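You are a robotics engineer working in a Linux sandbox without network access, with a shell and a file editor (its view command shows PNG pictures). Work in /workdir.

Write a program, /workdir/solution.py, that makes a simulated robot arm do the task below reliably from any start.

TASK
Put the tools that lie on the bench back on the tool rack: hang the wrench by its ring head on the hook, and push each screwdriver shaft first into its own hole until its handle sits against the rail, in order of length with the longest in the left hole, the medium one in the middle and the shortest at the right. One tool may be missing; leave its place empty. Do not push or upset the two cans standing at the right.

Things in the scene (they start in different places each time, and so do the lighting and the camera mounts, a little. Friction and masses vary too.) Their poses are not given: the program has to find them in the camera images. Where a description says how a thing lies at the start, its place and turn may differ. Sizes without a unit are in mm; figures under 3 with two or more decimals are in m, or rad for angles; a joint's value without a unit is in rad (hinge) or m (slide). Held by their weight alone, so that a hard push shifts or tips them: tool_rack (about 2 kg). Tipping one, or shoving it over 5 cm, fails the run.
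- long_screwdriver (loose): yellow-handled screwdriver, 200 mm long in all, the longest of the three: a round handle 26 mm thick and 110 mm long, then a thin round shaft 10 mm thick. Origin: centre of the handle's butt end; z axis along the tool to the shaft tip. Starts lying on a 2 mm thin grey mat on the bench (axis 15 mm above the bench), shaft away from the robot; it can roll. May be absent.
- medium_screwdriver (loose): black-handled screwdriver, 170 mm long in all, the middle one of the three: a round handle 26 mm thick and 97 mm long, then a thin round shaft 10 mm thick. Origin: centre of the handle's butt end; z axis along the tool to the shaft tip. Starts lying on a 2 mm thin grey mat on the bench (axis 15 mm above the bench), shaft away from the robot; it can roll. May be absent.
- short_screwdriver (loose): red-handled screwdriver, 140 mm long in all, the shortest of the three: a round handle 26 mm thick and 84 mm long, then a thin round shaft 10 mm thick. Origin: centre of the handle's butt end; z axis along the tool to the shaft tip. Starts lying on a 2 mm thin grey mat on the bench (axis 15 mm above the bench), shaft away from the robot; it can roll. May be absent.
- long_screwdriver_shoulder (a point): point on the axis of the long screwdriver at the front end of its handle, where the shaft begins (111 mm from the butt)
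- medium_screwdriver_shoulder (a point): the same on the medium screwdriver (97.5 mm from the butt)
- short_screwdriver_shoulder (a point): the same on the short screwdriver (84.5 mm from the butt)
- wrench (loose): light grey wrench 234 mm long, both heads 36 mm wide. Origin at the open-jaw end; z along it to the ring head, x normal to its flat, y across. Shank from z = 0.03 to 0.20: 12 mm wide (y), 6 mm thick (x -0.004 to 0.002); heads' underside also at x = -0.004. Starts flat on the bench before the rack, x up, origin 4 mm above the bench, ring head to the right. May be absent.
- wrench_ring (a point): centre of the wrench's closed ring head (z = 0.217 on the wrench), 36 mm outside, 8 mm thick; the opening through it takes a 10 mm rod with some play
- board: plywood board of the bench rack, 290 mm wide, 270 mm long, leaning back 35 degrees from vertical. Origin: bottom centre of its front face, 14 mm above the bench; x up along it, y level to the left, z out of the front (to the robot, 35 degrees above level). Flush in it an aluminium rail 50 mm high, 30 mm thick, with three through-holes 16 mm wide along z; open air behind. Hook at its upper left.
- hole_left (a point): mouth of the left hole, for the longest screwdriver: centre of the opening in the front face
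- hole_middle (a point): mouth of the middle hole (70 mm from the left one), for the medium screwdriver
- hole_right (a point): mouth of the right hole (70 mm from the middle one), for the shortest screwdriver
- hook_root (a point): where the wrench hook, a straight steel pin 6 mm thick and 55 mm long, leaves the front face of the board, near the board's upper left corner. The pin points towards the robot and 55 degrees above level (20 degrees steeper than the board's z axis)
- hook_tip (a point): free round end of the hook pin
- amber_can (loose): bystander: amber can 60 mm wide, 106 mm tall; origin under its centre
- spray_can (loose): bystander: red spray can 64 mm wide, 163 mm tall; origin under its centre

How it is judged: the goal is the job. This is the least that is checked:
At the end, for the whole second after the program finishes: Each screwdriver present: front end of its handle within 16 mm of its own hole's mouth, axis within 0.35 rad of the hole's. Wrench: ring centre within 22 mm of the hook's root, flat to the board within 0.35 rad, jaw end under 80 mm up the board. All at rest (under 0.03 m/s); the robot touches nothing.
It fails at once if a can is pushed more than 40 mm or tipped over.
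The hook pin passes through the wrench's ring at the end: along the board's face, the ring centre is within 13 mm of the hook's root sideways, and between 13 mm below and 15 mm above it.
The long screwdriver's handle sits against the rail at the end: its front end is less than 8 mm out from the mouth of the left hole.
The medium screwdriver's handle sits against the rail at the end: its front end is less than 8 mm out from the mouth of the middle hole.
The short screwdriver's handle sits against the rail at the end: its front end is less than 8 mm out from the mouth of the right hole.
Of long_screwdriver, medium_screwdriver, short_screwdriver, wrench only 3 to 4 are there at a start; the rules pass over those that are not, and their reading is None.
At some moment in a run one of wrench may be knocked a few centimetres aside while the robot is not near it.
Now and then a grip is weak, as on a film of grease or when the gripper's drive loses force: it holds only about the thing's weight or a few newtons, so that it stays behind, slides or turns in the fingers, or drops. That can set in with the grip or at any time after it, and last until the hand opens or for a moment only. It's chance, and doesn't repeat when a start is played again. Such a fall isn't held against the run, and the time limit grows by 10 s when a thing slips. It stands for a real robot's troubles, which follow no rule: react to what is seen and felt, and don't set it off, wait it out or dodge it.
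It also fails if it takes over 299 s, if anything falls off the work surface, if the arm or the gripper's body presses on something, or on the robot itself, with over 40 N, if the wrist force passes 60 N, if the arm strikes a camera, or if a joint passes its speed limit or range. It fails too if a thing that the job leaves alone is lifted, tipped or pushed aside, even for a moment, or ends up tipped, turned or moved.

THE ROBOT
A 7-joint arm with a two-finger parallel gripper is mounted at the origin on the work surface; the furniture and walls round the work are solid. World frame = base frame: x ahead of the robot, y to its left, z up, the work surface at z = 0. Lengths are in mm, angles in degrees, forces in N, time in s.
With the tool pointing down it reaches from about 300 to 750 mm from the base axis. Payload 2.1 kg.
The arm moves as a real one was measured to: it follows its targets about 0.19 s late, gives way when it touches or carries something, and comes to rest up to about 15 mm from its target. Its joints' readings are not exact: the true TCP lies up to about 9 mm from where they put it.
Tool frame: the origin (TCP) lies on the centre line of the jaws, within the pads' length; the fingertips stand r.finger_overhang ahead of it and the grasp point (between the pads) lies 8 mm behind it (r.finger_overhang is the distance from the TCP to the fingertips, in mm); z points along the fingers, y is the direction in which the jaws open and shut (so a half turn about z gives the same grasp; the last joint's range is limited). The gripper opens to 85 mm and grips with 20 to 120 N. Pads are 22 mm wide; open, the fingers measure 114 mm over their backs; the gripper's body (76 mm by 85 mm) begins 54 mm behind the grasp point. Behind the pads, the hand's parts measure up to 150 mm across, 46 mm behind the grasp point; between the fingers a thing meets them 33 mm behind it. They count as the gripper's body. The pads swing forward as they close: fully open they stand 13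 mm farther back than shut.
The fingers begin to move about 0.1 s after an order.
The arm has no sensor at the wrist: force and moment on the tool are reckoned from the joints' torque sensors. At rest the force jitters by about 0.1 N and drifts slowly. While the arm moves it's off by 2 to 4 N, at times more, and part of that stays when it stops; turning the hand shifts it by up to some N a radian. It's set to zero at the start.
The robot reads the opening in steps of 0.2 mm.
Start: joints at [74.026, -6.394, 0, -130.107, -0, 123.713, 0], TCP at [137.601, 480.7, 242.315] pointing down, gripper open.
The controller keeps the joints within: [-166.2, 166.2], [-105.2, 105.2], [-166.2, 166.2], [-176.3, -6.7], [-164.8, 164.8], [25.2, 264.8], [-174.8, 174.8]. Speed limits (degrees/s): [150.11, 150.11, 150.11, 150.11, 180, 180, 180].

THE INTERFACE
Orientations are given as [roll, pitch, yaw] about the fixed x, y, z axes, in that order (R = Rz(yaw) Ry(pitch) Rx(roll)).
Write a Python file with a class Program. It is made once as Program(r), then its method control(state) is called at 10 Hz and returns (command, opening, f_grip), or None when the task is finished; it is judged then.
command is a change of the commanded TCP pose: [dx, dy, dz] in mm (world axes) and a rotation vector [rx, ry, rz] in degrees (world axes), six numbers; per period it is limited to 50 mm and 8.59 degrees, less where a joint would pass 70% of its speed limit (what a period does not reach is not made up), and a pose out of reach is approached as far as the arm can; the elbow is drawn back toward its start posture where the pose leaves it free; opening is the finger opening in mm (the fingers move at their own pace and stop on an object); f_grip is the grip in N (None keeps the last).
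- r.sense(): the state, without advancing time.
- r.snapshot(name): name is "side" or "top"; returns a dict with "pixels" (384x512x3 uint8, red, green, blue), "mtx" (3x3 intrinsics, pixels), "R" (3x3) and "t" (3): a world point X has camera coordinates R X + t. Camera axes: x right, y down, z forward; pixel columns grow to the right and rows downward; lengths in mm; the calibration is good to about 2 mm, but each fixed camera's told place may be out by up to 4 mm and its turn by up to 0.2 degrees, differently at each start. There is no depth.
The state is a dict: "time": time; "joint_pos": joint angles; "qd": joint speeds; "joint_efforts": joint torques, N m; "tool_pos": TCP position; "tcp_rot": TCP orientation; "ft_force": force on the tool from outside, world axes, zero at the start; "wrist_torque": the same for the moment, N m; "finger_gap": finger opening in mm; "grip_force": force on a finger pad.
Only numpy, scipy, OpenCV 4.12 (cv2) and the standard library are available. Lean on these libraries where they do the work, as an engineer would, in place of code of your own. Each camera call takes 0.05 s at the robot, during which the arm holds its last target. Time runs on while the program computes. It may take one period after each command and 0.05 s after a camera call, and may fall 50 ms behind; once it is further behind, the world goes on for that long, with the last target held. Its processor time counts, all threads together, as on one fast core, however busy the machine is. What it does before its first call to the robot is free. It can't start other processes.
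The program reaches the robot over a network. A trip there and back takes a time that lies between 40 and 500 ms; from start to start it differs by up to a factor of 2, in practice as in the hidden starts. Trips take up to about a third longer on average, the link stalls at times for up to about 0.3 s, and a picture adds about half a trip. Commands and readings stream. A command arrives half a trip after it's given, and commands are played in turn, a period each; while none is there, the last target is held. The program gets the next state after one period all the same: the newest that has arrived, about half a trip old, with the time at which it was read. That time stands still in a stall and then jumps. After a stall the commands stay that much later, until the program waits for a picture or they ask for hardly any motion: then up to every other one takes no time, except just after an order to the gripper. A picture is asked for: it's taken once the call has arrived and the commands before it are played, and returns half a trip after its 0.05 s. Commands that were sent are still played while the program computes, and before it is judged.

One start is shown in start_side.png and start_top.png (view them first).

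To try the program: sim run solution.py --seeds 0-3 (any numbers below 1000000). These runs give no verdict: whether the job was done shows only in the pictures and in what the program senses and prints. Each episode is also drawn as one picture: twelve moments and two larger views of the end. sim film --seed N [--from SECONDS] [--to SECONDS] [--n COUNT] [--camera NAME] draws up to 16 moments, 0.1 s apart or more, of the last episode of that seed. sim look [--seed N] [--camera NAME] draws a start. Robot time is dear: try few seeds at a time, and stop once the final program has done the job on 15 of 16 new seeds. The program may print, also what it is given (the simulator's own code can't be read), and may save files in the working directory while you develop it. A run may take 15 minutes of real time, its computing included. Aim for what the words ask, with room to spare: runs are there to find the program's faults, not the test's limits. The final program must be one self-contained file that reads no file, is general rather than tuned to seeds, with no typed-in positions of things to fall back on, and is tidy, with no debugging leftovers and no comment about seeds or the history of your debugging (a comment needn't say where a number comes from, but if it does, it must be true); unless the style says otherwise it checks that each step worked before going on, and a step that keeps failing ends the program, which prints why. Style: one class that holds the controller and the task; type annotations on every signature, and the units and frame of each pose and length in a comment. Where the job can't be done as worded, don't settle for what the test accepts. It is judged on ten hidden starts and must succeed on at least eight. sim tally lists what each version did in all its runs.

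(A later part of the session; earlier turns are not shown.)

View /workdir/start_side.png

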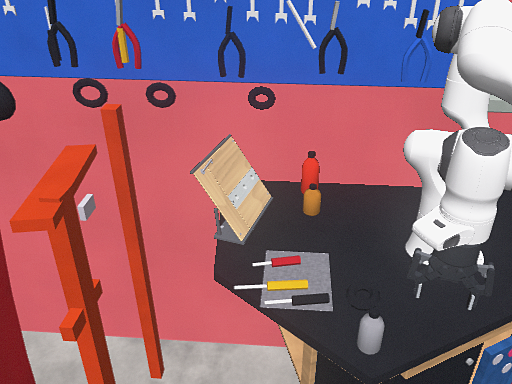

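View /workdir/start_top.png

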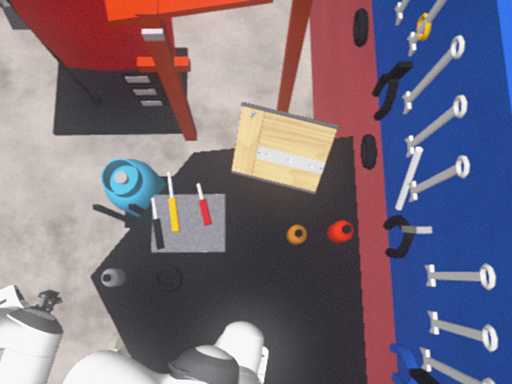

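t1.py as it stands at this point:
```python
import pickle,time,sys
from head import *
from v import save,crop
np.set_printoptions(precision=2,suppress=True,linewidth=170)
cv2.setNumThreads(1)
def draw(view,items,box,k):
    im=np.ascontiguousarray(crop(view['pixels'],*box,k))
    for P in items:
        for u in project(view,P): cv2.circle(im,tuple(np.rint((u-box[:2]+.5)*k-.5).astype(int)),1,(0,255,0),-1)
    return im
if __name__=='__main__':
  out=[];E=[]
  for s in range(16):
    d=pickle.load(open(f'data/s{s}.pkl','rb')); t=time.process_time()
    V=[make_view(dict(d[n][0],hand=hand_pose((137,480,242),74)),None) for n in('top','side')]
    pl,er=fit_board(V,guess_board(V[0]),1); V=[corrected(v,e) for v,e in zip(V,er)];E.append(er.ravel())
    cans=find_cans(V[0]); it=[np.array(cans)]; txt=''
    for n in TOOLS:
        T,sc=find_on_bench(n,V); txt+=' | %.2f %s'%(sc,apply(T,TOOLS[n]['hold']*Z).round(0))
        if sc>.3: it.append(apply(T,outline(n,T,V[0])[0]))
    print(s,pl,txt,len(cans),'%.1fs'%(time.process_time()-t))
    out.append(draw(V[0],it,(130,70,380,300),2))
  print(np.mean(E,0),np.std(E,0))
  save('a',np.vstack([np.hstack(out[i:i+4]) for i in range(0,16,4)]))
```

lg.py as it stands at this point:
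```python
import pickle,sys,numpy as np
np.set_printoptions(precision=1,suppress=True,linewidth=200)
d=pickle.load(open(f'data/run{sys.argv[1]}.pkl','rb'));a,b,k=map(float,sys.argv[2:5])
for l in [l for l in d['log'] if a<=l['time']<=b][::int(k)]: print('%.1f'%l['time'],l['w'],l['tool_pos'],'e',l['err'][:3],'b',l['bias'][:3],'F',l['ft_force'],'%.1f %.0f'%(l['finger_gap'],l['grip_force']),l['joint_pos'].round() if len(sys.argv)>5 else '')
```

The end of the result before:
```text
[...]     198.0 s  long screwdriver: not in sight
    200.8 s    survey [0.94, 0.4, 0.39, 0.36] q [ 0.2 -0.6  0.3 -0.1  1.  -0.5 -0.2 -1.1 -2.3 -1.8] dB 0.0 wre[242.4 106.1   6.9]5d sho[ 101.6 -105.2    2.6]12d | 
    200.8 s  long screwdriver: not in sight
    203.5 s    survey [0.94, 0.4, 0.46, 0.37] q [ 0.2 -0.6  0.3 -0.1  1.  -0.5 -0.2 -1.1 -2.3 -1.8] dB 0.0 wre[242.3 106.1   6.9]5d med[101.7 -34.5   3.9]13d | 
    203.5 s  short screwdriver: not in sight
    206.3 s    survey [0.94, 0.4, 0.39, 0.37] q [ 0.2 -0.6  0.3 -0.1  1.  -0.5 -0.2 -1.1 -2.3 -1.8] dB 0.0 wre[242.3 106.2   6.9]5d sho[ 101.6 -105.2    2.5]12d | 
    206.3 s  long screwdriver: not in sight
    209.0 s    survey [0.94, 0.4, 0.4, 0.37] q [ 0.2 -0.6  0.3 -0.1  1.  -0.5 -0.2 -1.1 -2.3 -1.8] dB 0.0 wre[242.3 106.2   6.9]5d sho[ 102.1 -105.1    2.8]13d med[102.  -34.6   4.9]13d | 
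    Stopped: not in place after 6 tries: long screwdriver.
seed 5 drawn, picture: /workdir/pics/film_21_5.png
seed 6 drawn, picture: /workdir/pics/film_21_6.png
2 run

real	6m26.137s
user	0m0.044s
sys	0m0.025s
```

```bash
cd /workdir; cat > an4.py <<'E'
from t1 import *
out=[]
for s,ts in[(5,(97.7,120,123.8,186.5)),(6,(165.2,176.2,77.4,187.1))]:
    d=pickle.load(open(f'data/run{s}.pkl','rb'))
    for t in ts:
        L=min(d['looks'],key=lambda L:abs(L['t']-t))
        for v in (L['v'][1:] if 'prior' in L else L['v']):
            c=np.rint(project(v,apply(L['board'],(105,-25,40)))).astype(int);a=np.linspace(0,6.3,12)
            out.append(draw(v,[apply(T,outline(n,T,v)[0]) for n,T in L['tools'].items()]+[apply(L['board'],H+8*np.c_[np.cos(a),np.sin(a),0*a]) for H in HOLES.values()],(c[0]-40,c[1]-35,c[0]+40,c[1]+35),6))
save('a',np.vstack([np.hstack(out[i:i+4]) for i in(0,4,8)]))
E
python3 an4.py
cat > ent.py <<'E'
from t1 import *
np.set_printoptions(precision=1)
for s in sys.argv[1:]:
    d=pickle.load(open(f'data/run{s}.pkl','rb'));seg=[]
    for l in d['log']:
        if l['w'].endswith('thread/push'): seg.append(l)
        elif seg:
            L=[L for L in d['looks'] if 'prior' in L and L['t']<seg[0]['time']][-1];(n,T),=L['tools'].items();held=np.linalg.inv(L['v'][0]['hand'])@T
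            l0=[x for x in d['log'] if x['time']==L['t']][-1];held=np.linalg.inv(l0['hand'])@T
            if n!=WRENCH:
                P=np.array([apply(np.linalg.inv(L['board'])@x['hand']@held,TOOLS[n]['lead']*Z)-HOLES[n] for x in seg+[l]])
                print(s,'%.0f'%l['time'],n[:4],'IN ' if P[-1,2]<-6 else 'hit',*[P[np.argmin(abs(P[:,2]-z))] for z in(20,12,6,2,0,-9)])
            seg=[]
E
python3 ent.py 5 6; python3 lg.py 6 66 73 2; python3 lg.py 6 84 92 3
```

View /workdir/pics/a.png

```text
5 67 shor IN  [-0.9  0.4 20.3] [ 1.4 -0.3 12.3] [-0.5 -0.   5.8] [-0.8  0.2  1.8] [-0.5  0.2  0.6] [ 0.9 -0.2 -8.8]
5 102 medi hit [-1.2  0.4 19.7] [ 1.4 -0.  11.9] [-0.4 -0.3  5.3] [-0.8 -0.   2.2] [-0.6  0.1  0.9] [-0.6  0.1  0.9]
5 108 medi hit [-2.5 -3.2 20.4] [ 1.4 -3.9 11.5] [ 1.1 -4.2  6.2] [-1.  -3.8  1.5] [-1.4 -3.7  0.7] [-1.4 -3.7  0.7]
5 113 medi hit [-1.9  4.3 20.2] [ 1.4  4.  11.9] [0.2 3.5 5.7] [-1.1  3.7  1.9] [-1.1  3.8  0.6] [-1.1  3.8  0.6]
5 119 medi IN  [-1.  -2.6 20.6] [ 2.4 -2.  12.8] [ 3.9 -1.5  6.2] [ 2.5 -1.3  2.3] [ 1.4 -1.2 -0.4] [ 2.3 -0.8 -8.2]
5 169 long hit [-1.8 -0.2 19.5] [ 0.7  0.7 11.5] [ 0.9 -0.4  5.8] [-1.7 -0.4  2. ] [-1.7 -0.4  2. ] [-1.7 -0.4  2. ]
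5 175 long IN  [-1.1  0.8 20. ] [ 2.8  1.6 11.5] [2.7 0.3 5.8] [ 0.9 -0.2  2.5] [0.6 0.2 0.1] [ 2.2  1.5 -8.9]
6 67 shor IN  [-0.8  0.6 20.4] [ 1.4 -0.5 12.5] [-0.4 -0.1  6.3] [-0.8  0.3  1.5] [-0.6  0.3  0.1] [ 1.  -0.3 -9.7]
6 119 medi hit [-1.5  0.4 19.7] [ 1.3  0.  11.8] [ 0.5 -0.4  5.9] [-0.8 -0.1  2. ] [-1.2 -0.   1.5] [-1.2 -0.   1.5]
6 126 medi IN  [-1.5 -1.8 20.1] [ 2.6 -2.7 11.4] [ 1.3 -2.7  6.3] [-0.4 -2.1  1.7] [ 0.2 -1.9  0. ] [ 1.6 -2.  -9. ]
6 169 long hit [-2.   0.4 20.5] [ 1.3  0.4 12.6] [ 0.8 -0.6  5.5] [-1.  -0.3  1.9] [-1.4 -0.2  1.2] [-1.4 -0.2  1.2]
6 175 long IN  [-3.5  1.8 20.4] [ 0.9  3.2 12.2] [2.9 2.6 5.4] [2.  1.8 2.6] [ 0.7  1.2 -0.1] [ 0.2  1.6 -9.4]
66.0 insert/thread/push [ 494.5 -234.1  158.2] e [-0.3  0.7 -0.7] b [ 0.4 -4.   2. ] F [-2.6 -3.1 -1.3] 23.8 69 
66.2 insert/thread/push [ 496.1 -234.3  155.9] e [0.2 0.2 0.1] b [ 0.5 -3.7  1.9] F [-2.1 -3.3 -2.1] 23.8 69 
66.5 insert/thread/push [ 498.  -234.6  153.7] e [ 0.4 -0.3  0.7] b [ 0.7 -3.8  2.3] F [-0.7 -3.5 -1.5] 23.8 69 
66.7 insert/thread/push [ 500.3 -235.2  152.1] e [ 0.3 -0.4  0.7] b [ 1.  -4.1  2.8] F [-0.1 -3.1 -1.8] 23.8 69 
66.9 insert/thread/push [ 502.8 -236.2  150.8] e [-0.  -0.1  0. ] b [ 1.1 -4.3  2.9] F [-0.2 -2.5 -1.1] 23.8 69 
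67.1 insert/thread/push [ 505.6 -237.4  149.4] e [-0.4  0.2 -0.6] b [ 0.8 -4.2  2.6] F [ 0.4 -2.7 -2.1] 23.8 69 
67.2 insert/thread/push [ 508.1 -238.5  147.6] e [-0.5  0.5 -0.9] b [ 0.5 -3.9  2. ] F [ 0.6 -2.9 -1.2] 23.8 69 
67.5 insert/thread/measure_held/come_to_rest [ 510.3 -239.3  145.5] e [-1.5  0.9  0.3] b [ 0.5 -3.9  2. ] F [ 0.4 -2.4 -1.3] 23.8 69 
67.7 insert/thread/measure_held/come_to_rest [ 512.2 -239.9  143.2] e [-1.3  0.8  1.1] b [ 0.5 -3.9  2. ] F [ 0.5 -2.3 -2.3] 23.8 69 
67.8 insert/thread/measure_held/come_to_rest [ 512.9 -240.2  142.4] e [-2.   1.   1.8] b [ 0.5 -3.9  2. ] F [ 0.3 -2.  -1.2] 23.8 69 
68.0 insert/push [ 513.1 -240.3  142.6] e [-0.4  0.7 -0.9] b [ 0.5 -3.9  2. ] F [ 0.  -1.5 -1.1] 23.8 69 
68.5 insert/push [ 513.1 -240.4  142.7] e [-0.5  0.7 -1. ] b [ 0.3 -3.6  1.7] F [ 0.1 -1.5 -1. ] 23.8 69 
68.8 insert/push [ 512.9 -240.3  142.3] e [-0.2  0.7 -0.5] b [ 0.2 -3.2  1.2] F [-0.3 -1.7 -0.7] 23.8 69 
69.0 insert/push [ 513.7 -240.5  141.3] e [-0.   0.5 -0.2] b [ 0.1 -2.8  1. ] F [-0.7 -2.1 -0.8] 23.8 69 
69.2 insert/push [ 516.9 -241.5  138.7] e [ 0.1  0.5 -0.1] b [ 0.2 -2.5  0.9] F [-0.9 -3.8 -1.3] 23.8 69 
69.4 insert/push [ 520.7 -242.8  135.9] e [ 0.1  0.5 -0.1] b [ 0.3 -2.2  0.9] F [-0.3 -3.7 -0.9] 23.8 69 
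69.6 insert/push [ 524.7 -244.2  133.1] e [ 0.1  0.4 -0.1] b [ 0.3 -1.9  0.8] F [-1.  -2.5 -0.5] 23.8 69 
69.8 insert/push [ 528.2 -245.4  130.6] e [ 0.   0.3 -0.1] b [ 0.4 -1.6  0.8] F [-0.1 -3.6  0.2] 23.8 69 
70.0 insert/push [ 531.8 -246.7  128.1] e [ 0.   0.3 -0.1] b [ 0.4 -1.5  0.7] F [-0.8 -3.5 -0.6] 23.8 69 
70.2 insert/push [ 535.8 -248.1  125.2] e [ 0.   0.2 -0.1] b [ 0.4 -1.3  0.7] F [ 0.4 -3.8  1. ] 23.8 69 
70.4 insert/push [ 539.4 -249.3  122.6] e [ 0.   0.2 -0. ] b [ 0.4 -1.2  0.7] F [ 0.1 -3.9 -0.1] 23.8 69 
70.6 insert/push [ 542.  -250.3  120.7] e [ 0.   0.2 -0.1] b [ 0.4 -1.1  0.6] F [-0.5 -3.8 -0.1] 23.8 69 
70.8 insert/measure_held/come_to_rest [ 543.7 -250.8  119.5] e [-1.2  0.5  1. ] b [ 0.5 -1.   0.6] F [-2.  -3.6  0.3] 23.8 69 
71.0 insert/release/wait [ 543.8 -250.8  119.7] e [ 0.6 -0.3 -0.3] b [ 0.5 -1.   0.6] F [-2.9 -3.6  0.4] 23.8 69 
71.6 insert/release/wait [ 543.9 -250.8  119.8] e [ 1.5 -0.6 -1.2] b [ 0.5 -1.   0.6] F [-2.8 -3.4  0.9] 23.8 69 
71.8 insert/release/wait [ 543.9 -250.8  119.8] e [ 1.5 -0.6 -1.2] b [ 0.5 -1.   0.6] F [-2.7 -3.2  0.4] 24.4 46 
72.0 insert/release/wait [ 544.4 -250.5  118.2] e [ 1.  -0.9  0.4] b [ 0.5 -1.   0.6] F [-0.8 -3.5 -0.8] 48.0 0 
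72.2 insert/release/wait [ 544.6 -250.5  117. ] e [ 0.8 -0.8  1.6] b [ 0.5 -1.   0.6] F [-0.6 -3.1 -0.4] 48.0 0 
72.4 insert/move [ 544.8 -250.6  117.1] e [ 0.5 -0.8  1.5] b [ 0.4 -1.   0.6] F [-0.3 -3.1 -0.9] 48.0 0 
72.6 insert/move [ 544.9 -250.7  117.2] e [ 0.4 -0.7  1.4] b [ 0.3 -0.8  0.4] F [-0.2 -3.2 -0.9] 48.0 0 
72.8 insert/move [ 546.7 -251.4  119.8] e [-1.  -0.2  1.2] b [ 0.2 -0.5  0.3] F [-0.1 -3.2 -1.3] 48.0 0 
84.1 press_home/move [332.4  91.3 234. ] e [-3.9 -1.3  4.3] b [ 0. -0.  0.] F [ 1.2 -0.6 -0.4] 0.0 0 
84.4 press_home/move [367.4   9.  236.6] e [-0.4 -2.5  1.2] b [ 0. -0.  0.] F [-0.  -1.7  0.4] 0.0 0 
84.7 press_home/move [401.7 -72.  236.1] e [0.8 1.3 1.2] b [ 0. -0.  0.] F [ 0.4 -2.3  0.1] 0.0 0 
85.0 press_home/move [ 430.6 -138.6  235.5] e [2.3 1.3 1.3] b [ 0. -0.  0.] F [ 0.8 -2.3 -0.4] 0.0 0 
85.3 press_home/move [ 453.5 -189.7  234.4] e [2.9 1.  2.1] b [ 0. -0.  0.] F [ 0.7 -3.2 -1.6] 0.0 0 
85.6 press_home/move [ 468.1 -223.8  232.9] e [3.  3.  3.2] b [ 0. -0.  0.] F [ 0.5 -3.4 -0.3] 0.0 0 
85.9 press_home/move [ 474.2 -232.1  230.9] e [1.1 2.2 5. ] b [ 0. -0.  0.] F [ 0.1 -2.8  0.8] 0.0 0 
86.2 press_home/move [ 473.1 -229.8  219.4] e [ 2.1  0.  -0.1] b [ 0. -0.  0.] F [-0.3 -2.7 -0.2] 0.0 0 
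86.5 press_home/move [ 473.2 -230.8  184.3] e [1.8 1.2 0.2] b [ 0. -0.  0.] F [ 0.3 -2.6  0.3] 0.0 0 
86.8 press_home/settle [ 472.4 -230.9  153.2] e [1.1 1.8 0.9] b [ 0. -0.  0.] F [ 0.4 -2.3 -0.4] 0.0 0 
87.1 press_home/settle [ 472.8 -229.9  145.2] e [0.8 0.9 0.9] b [0.9 1.1 0.8] F [-0.2 -3.1 -0. ] 0.0 0 
87.4 press_home/push [ 474.  -228.6  144.1] e [ 0.6 -0.7  1.4] b [1.6 1.  1.9] F [-0.1 -3.  -0.4] 0.0 0 
87.7 press_home/push [ 475.3 -227.   143.2] e [ 0.2 -2.5  1.7] b [ 1.9 -0.4  3.1] F [ 0.2 -3.   0.4] 0.0 0 
88.0 press_home/push [ 476.7 -227.1  143.2] e [-0.3 -2.8  1. ] b [ 1.9 -2.1  4.3] F [-0.7 -3.3 -0.3] 0.0 0 
88.3 press_home/push [ 479.5 -228.3  145.1] e [-1.7 -2.  -1.8] b [ 0.8 -3.5  3.7] F [-0.5 -2.7 -1.9] 0.0 0 
88.6 press_home/push [ 481.5 -230.5  143.9] e [-1.4 -0.6 -2. ] b [-0.5 -4.5  2.2] F [-0.3 -2.1 -1.1] 0.0 0 
88.9 press_home/push [ 483.4 -232.7  140. ] e [ 0.1  0.5 -0.2] b [-0.9 -4.4  1.5] F [-0.7 -2.6 -0.3] 0.0 0 
89.2 press_home/push [ 486.  -233.9  136.9] e [0.8 0.7 0.9] b [-0.3 -3.6  2.1] F [-0.3 -3.6 -0.8] 0.0 0 
89.5 press_home/push [ 490.1 -234.4  135.1] e [ 0.3 -0.   0.5] b [ 0.2 -3.4  2.9] F [-0.1 -2.9 -0.3] 0.0 0 
89.8 press_home/move [ 492.7 -234.7  133.7] e [ 6.4 -2.6 -3.3] b [ 0.4 -3.6  2.7] F [-2.8 -1.8  2.3] 0.0 2 
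90.1 press_home/move [ 493.6 -235.7  133.6] e [ 8.9 -2.7 -5.3] b [ 0.3 -2.8  2.1] F [-1.9 -2.1  0.9] 0.0 1 
90.4 park/move [ 489.7 -235.6  135.6] e [-6.7  3.6  4.4] b [ 0.3 -2.4  1.8] F [ 0.5 -3.3 -1.8] 0.0 0 
90.7 park/move [ 483.7 -233.1  141.5] e [-7.4  3.4  2.6] b [ 0.1 -1.   0.8] F [ 1.1 -4.1 -1.3] 0.0 0 
91.0 park/move [ 482.6 -230.6  174.9] e [-6.   0.7 11.6] b [ 0.1 -0.8  0.6] F [-0.2 -3.3 -1.3] 0.0 0 
91.3 park/move [ 482.5 -227.6  206. ] e [-6.9  0.2  1.8] b [ 0.  -0.3  0.2] F [ 0.  -2.6 -0.7] 0.0 0 
91.6 park/move [ 468.  -193.5  203.2] e [-9.4  2.4  6.4] b [ 0.  -0.1  0.1] F [ 0.8 -4.3 -1.2] 0.0 0 
91.9 park/move [ 442.  -123.2  208.2] e [-16.3   3.2   4.9] b [ 0. -0.  0.] F [ 1.9 -3.7 -1.9] 0.0 0 
Traceback (most recent call last):
  File "/workdir/an4.py", line 10, in <module>
    save('a',np.vstack([np.hstack(out[i:i+4]) for i in(0,4,8)]))
             ~~~~~~~~~^^^^^^^^^^^^^^^^^^^^^^^^^^^^^^^^^^^^^^^^^
ValueError: all the input array dimensions except for the concatenation axis must match exactly, but along dimension 1, the array at index 0 has size 1920 and the array at index 2 has size 1440
```

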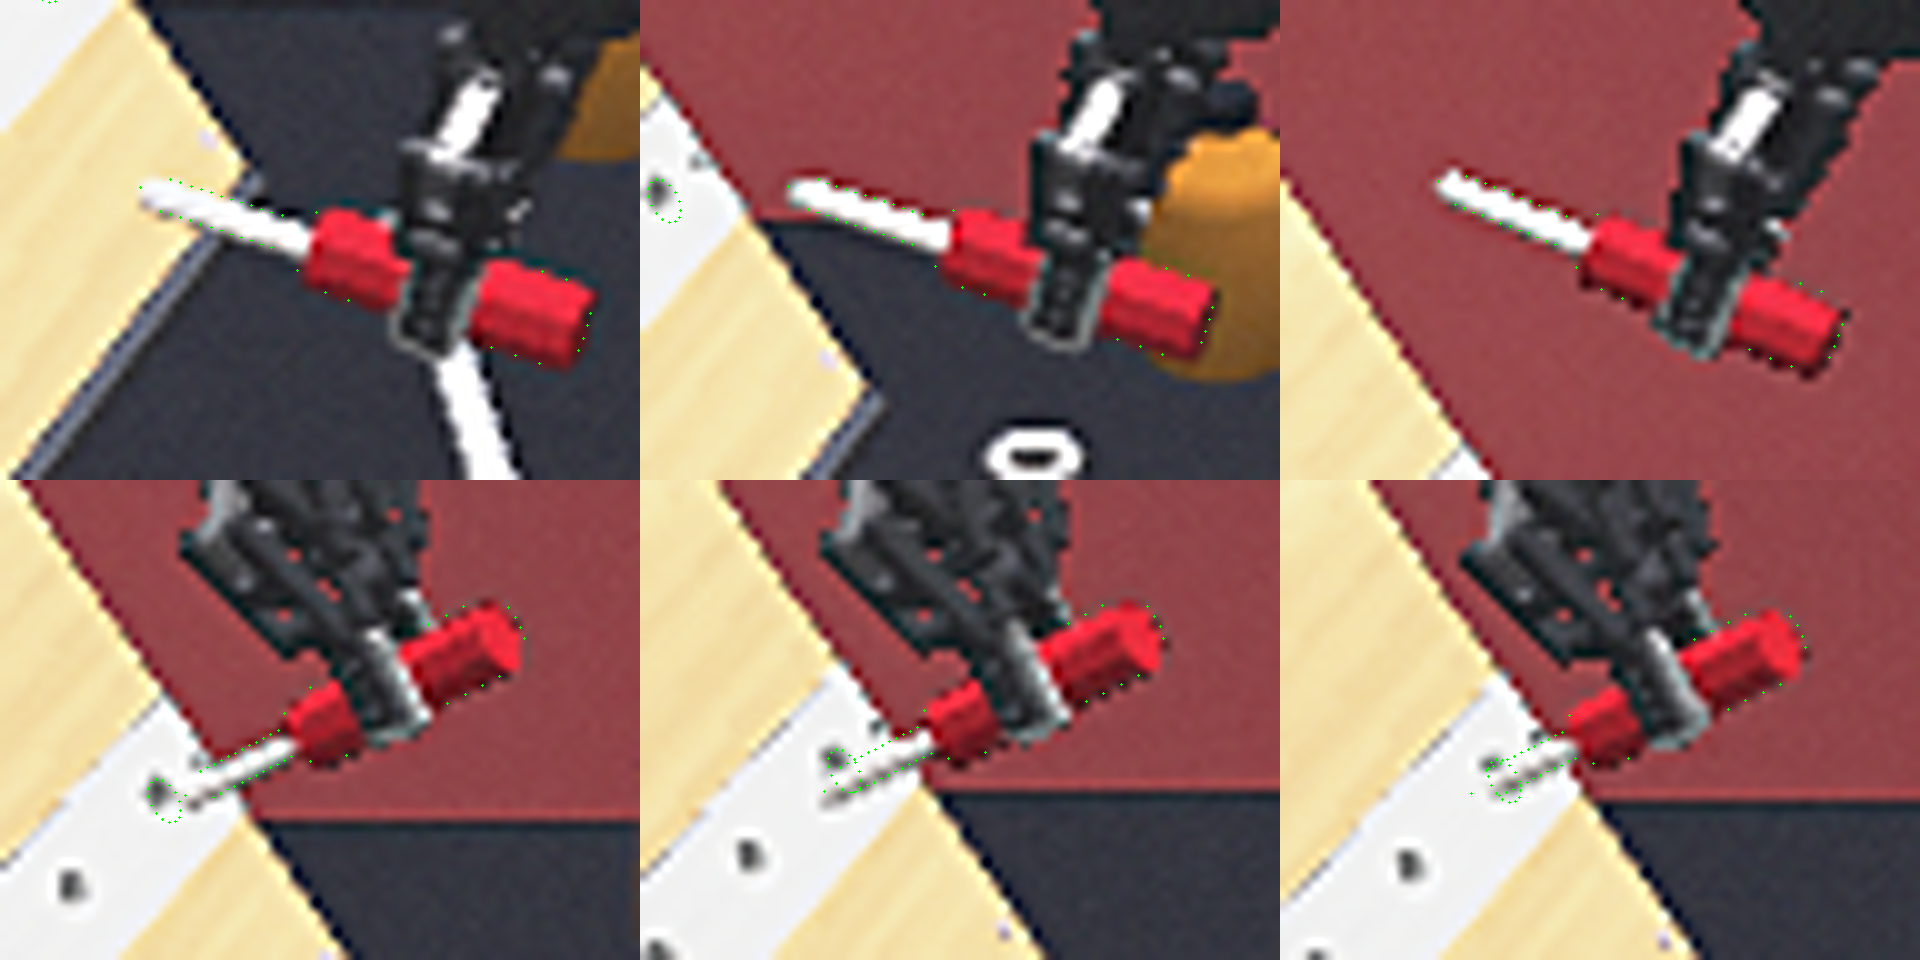

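```bash
cd /workdir; sed -i 's/(165.2,176.2,/(120.9,165.2,176.2,/' an4.py; python3 an4.py; python3 lg.py 6 115 120 1
```

View /workdir/pics/a.png

```text
115.0 insert/thread/line_up/measure_held/come_to_rest [ 489.5 -156.6  174.5] e [ 5.4 -5.7  1.6] b [0. 0. 0.] F [-0.5 -2.3 -1.5] 23.8 69 
115.1 insert/thread/line_up/move [ 489.6 -156.6  174.6] e [ 5.4 -5.6  1.6] b [0. 0. 0.] F [-0.4 -2.7 -1.3] 23.8 69 
115.7 insert/thread/line_up/move [ 489.7 -156.8  174.6] e [ 5.2 -5.5  1.5] b [0. 0. 0.] F [-0.7 -2.6 -1.1] 23.8 69 
115.8 insert/thread/line_up/move [ 489.7 -156.7  174.6] e [ 5.2 -5.5  1.5] b [0. 0. 0.] F [-0.6 -2.4 -1.2] 23.8 69 
115.9 insert/thread/line_up/settle [ 490.  -156.7  174.6] e [ 1.5 -4.4  4. ] b [ 0.4 -0.7  0.7] F [-0.4 -2.8 -0.8] 23.8 69 
116.0 insert/thread/line_up/settle [ 490.4 -156.7  174.4] e [ 1.2 -4.4  3.7] b [ 0.8 -1.5  1.4] F [-0.8 -3.2 -1.3] 23.8 69 
116.1 insert/thread/line_up/settle [ 490.8 -156.9  174.2] e [ 1.1 -4.4  3.4] b [ 1.1 -2.2  2. ] F [-0.3 -3.1 -1.8] 23.8 69 
116.2 insert/thread/line_up/settle [ 491.1 -157.3  174.1] e [ 1.  -4.1  3.2] b [ 1.5 -2.9  2.6] F [ 0.2 -2.6 -1.8] 23.8 69 
116.3 insert/thread/line_up/settle [ 491.7 -158.1  174.3] e [ 0.7 -3.3  2.5] b [ 1.7 -3.6  3.1] F [ 0.3 -2.4 -2.1] 23.8 69 
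116.3 insert/thread/line_up/settle [ 492.3 -158.8  174.7] e [ 0.4 -2.6  1.7] b [ 1.8 -4.1  3.6] F [ 0.1 -2.5 -2.3] 23.8 69 
116.5 insert/thread/line_up/settle [ 493.  -159.7  175.3] e [-0.  -1.7  0.7] b [ 1.8 -4.5  3.8] F [ 0.4 -2.6 -3.1] 23.8 69 
116.5 insert/thread/line_up/settle [ 493.6 -160.5  175.7] e [-0.4 -1.  -0.1] b [ 1.7 -4.8  3.8] F [-0.  -2.7 -3. ] 23.8 69 
116.7 insert/thread/push [ 494.1 -161.2  176.1] e [-0.7 -0.3 -0.8] b [ 1.5 -5.   3.5] F [-0.1 -2.9 -3. ] 23.8 69 
116.8 insert/thread/push [ 494.4 -161.8  176.3] e [-0.8  0.2 -1.2] b [ 1.2 -4.9  3.1] F [-0.2 -2.6 -2.7] 23.8 69 
116.9 insert/thread/push [ 494.5 -162.3  176.3] e [-0.8  0.7 -1.4] b [ 0.9 -4.6  2.7] F [-0.2 -3.1 -2.7] 23.8 69 
117.0 insert/thread/push [ 494.7 -162.6  176.1] e [-0.7  1.  -1.4] b [ 0.6 -4.3  2.4] F [-0.5 -3.3 -2.3] 23.8 69 
117.0 insert/thread/push [ 495.1 -162.9  175.4] e [-0.5  1.  -1.2] b [ 0.5 -4.   2. ] F [-0.4 -3.2 -2.2] 23.8 69 
117.1 insert/thread/push [ 495.6 -163.   174.5] e [-0.2  0.9 -0.7] b [ 0.4 -3.7  1.8] F [-0.3 -2.8 -1.7] 23.8 69 
117.3 insert/thread/push [ 496.3 -163.1  173. ] e [0.3 0.6 0.1] b [ 0.5 -3.5  1.8] F [-0.7 -3.1 -1.7] 23.8 69 
117.3 insert/thread/push [ 496.9 -163.   172. ] e [0.5 0.3 0.6] b [ 0.7 -3.4  2. ] F [-1.2 -2.7 -2.7] 23.8 69 
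117.5 insert/thread/push [ 497.8 -163.   170.7] e [ 0.8 -0.1  1.1] b [ 1.  -3.4  2.4] F [-0.8 -2.4 -1.7] 23.8 69 
117.6 insert/thread/push [ 498.9 -163.1  169.7] e [ 0.8 -0.5  1.3] b [ 1.2 -3.6  2.7] F [-0.8 -2.9 -1.5] 23.8 69 
117.7 insert/thread/push [ 500.1 -163.2  168.9] e [ 0.7 -0.6  1.2] b [ 1.5 -3.8  3.1] F [-0.6 -3.2 -1.5] 23.8 69 
117.7 insert/thread/push [ 501.2 -163.5  168.4] e [ 0.5 -0.7  1. ] b [ 1.6 -4.   3.4] F [-0.8 -3.1 -1.4] 23.8 69 
117.8 insert/thread/push [ 502.8 -164.1  167.8] e [ 0.1 -0.6  0.4] b [ 1.7 -4.2  3.6] F [-1.7 -2.4 -1.8] 23.8 69 
118.0 insert/thread/push [ 504.5 -164.7  167.2] e [-0.3 -0.3 -0.2] b [ 1.6 -4.3  3.5] F [-1.2 -2.8 -1.9] 23.8 69 
118.0 insert/thread/push [ 505.8 -165.4  166.7] e [-0.5 -0.1 -0.7] b [ 1.4 -4.3  3.3] F [-1.1 -2.5 -1.7] 23.8 69 
118.2 insert/thread/push [ 507.2 -166.1  166.1] e [-0.7  0.2 -1. ] b [ 1.2 -4.3  2.9] F [-1.3 -2.6 -1.7] 23.8 69 
118.3 insert/thread/push [ 508.5 -166.7  165.2] e [-0.7  0.4 -1.2] b [ 0.9 -4.1  2.6] F [-0.5 -3.1 -1.4] 23.8 69 
118.4 insert/thread/push [ 509.5 -167.2  164.2] e [-0.6  0.6 -1.1] b [ 0.7 -3.9  2.2] F [-0.4 -3.4 -1.5] 23.8 69 
118.5 insert/thread/push [ 510.4 -167.6  163.1] e [-0.4  0.6 -0.8] b [ 0.6 -3.7  1.9] F [-0.9 -2.9 -1.3] 23.8 69 
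118.6 insert/thread/push [ 511.2 -167.9  162. ] e [-0.1  0.5 -0.4] b [ 0.5 -3.6  1.8] F [-0.4 -3.3 -1.2] 23.8 69 
118.7 insert/thread/push [ 511.9 -168.   160.9] e [ 0.1  0.4 -0. ] b [ 0.6 -3.4  1.8] F [-0.1 -3.6 -0.9] 23.8 69 
118.8 insert/thread/push [ 512.8 -168.2  159.8] e [0.3 0.2 0.4] b [ 0.7 -3.4  1.9] F [ 0.4 -3.  -1.7] 23.8 69 
118.8 insert/thread/push [ 513.7 -168.3  158.8] e [ 0.5 -0.   0.7] b [ 0.9 -3.4  2.2] F [-0.5 -1.9 -0.4] 23.8 69 
119.0 insert/thread/push [ 513.7 -168.3  158.4] e [ 0.8 -0.2  1.2] b [ 1.1 -3.5  2.5] F [-1.3 -2.   0.1] 23.8 69 
119.1 insert/thread/push [ 513.9 -168.3  158.7] e [ 0.7 -0.2  1.1] b [ 1.4 -3.5  2.9] F [-1.5 -2.1  0.1] 23.8 69 
119.1 insert/thread/push [ 514.  -168.3  158.8] e [ 0.7 -0.2  1. ] b [ 1.6 -3.6  3.2] F [-1.5 -2.   0.3] 23.8 69 
119.1 insert/thread/push [ 514.  -168.3  158.8] e [ 0.7 -0.2  1. ] b [ 1.6 -3.6  3.2] F [-1.5 -2.   0.3] 23.8 69 
119.4 insert/thread/move [ 514.6 -168.5  159.2] e [ 4.4 -1.4 -1.7] b [ 1.3 -3.4  3.3] F [-3.1 -2.7  1.3] 23.8 69 
119.5 insert/thread/move [ 514.7 -168.5  159.4] e [ 5.3 -1.8 -2.4] b [ 1.2 -3.2  3.1] F [-3.3 -2.3  1. ] 23.8 69 
119.6 insert/thread/move [ 514.9 -168.6  159.5] e [ 6.3 -2.1 -3.2] b [ 1.1 -2.9  2.8] F [-3.4 -2.4  1.3] 23.8 69 
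119.7 insert/thread/move [ 514.8 -168.6  159.6] e [ 6.3 -2.1 -3.2] b [ 1.  -2.6  2.5] F [-3.1 -2.3  0.9] 23.8 69 
119.8 insert/thread/move [ 514.8 -168.5  159.6] e [-0.5  0.2  1.9] b [ 0.9 -2.3  2.3] F [-2.8 -2.4  0.4] 23.8 69 
119.8 insert/thread/move [ 514.7 -168.5  159.9] e [-3.7  1.3  4.1] b [ 0.8 -2.1  2.1] F [-1.5 -3.  -0.7] 23.8 69 
120.0 insert/thread/move [ 514.  -168.1  160.8] e [-7.5  2.4  6.5] b [ 0.8 -2.1  2. ] F [-0.4 -3.5 -2. ] 23.8 69
```

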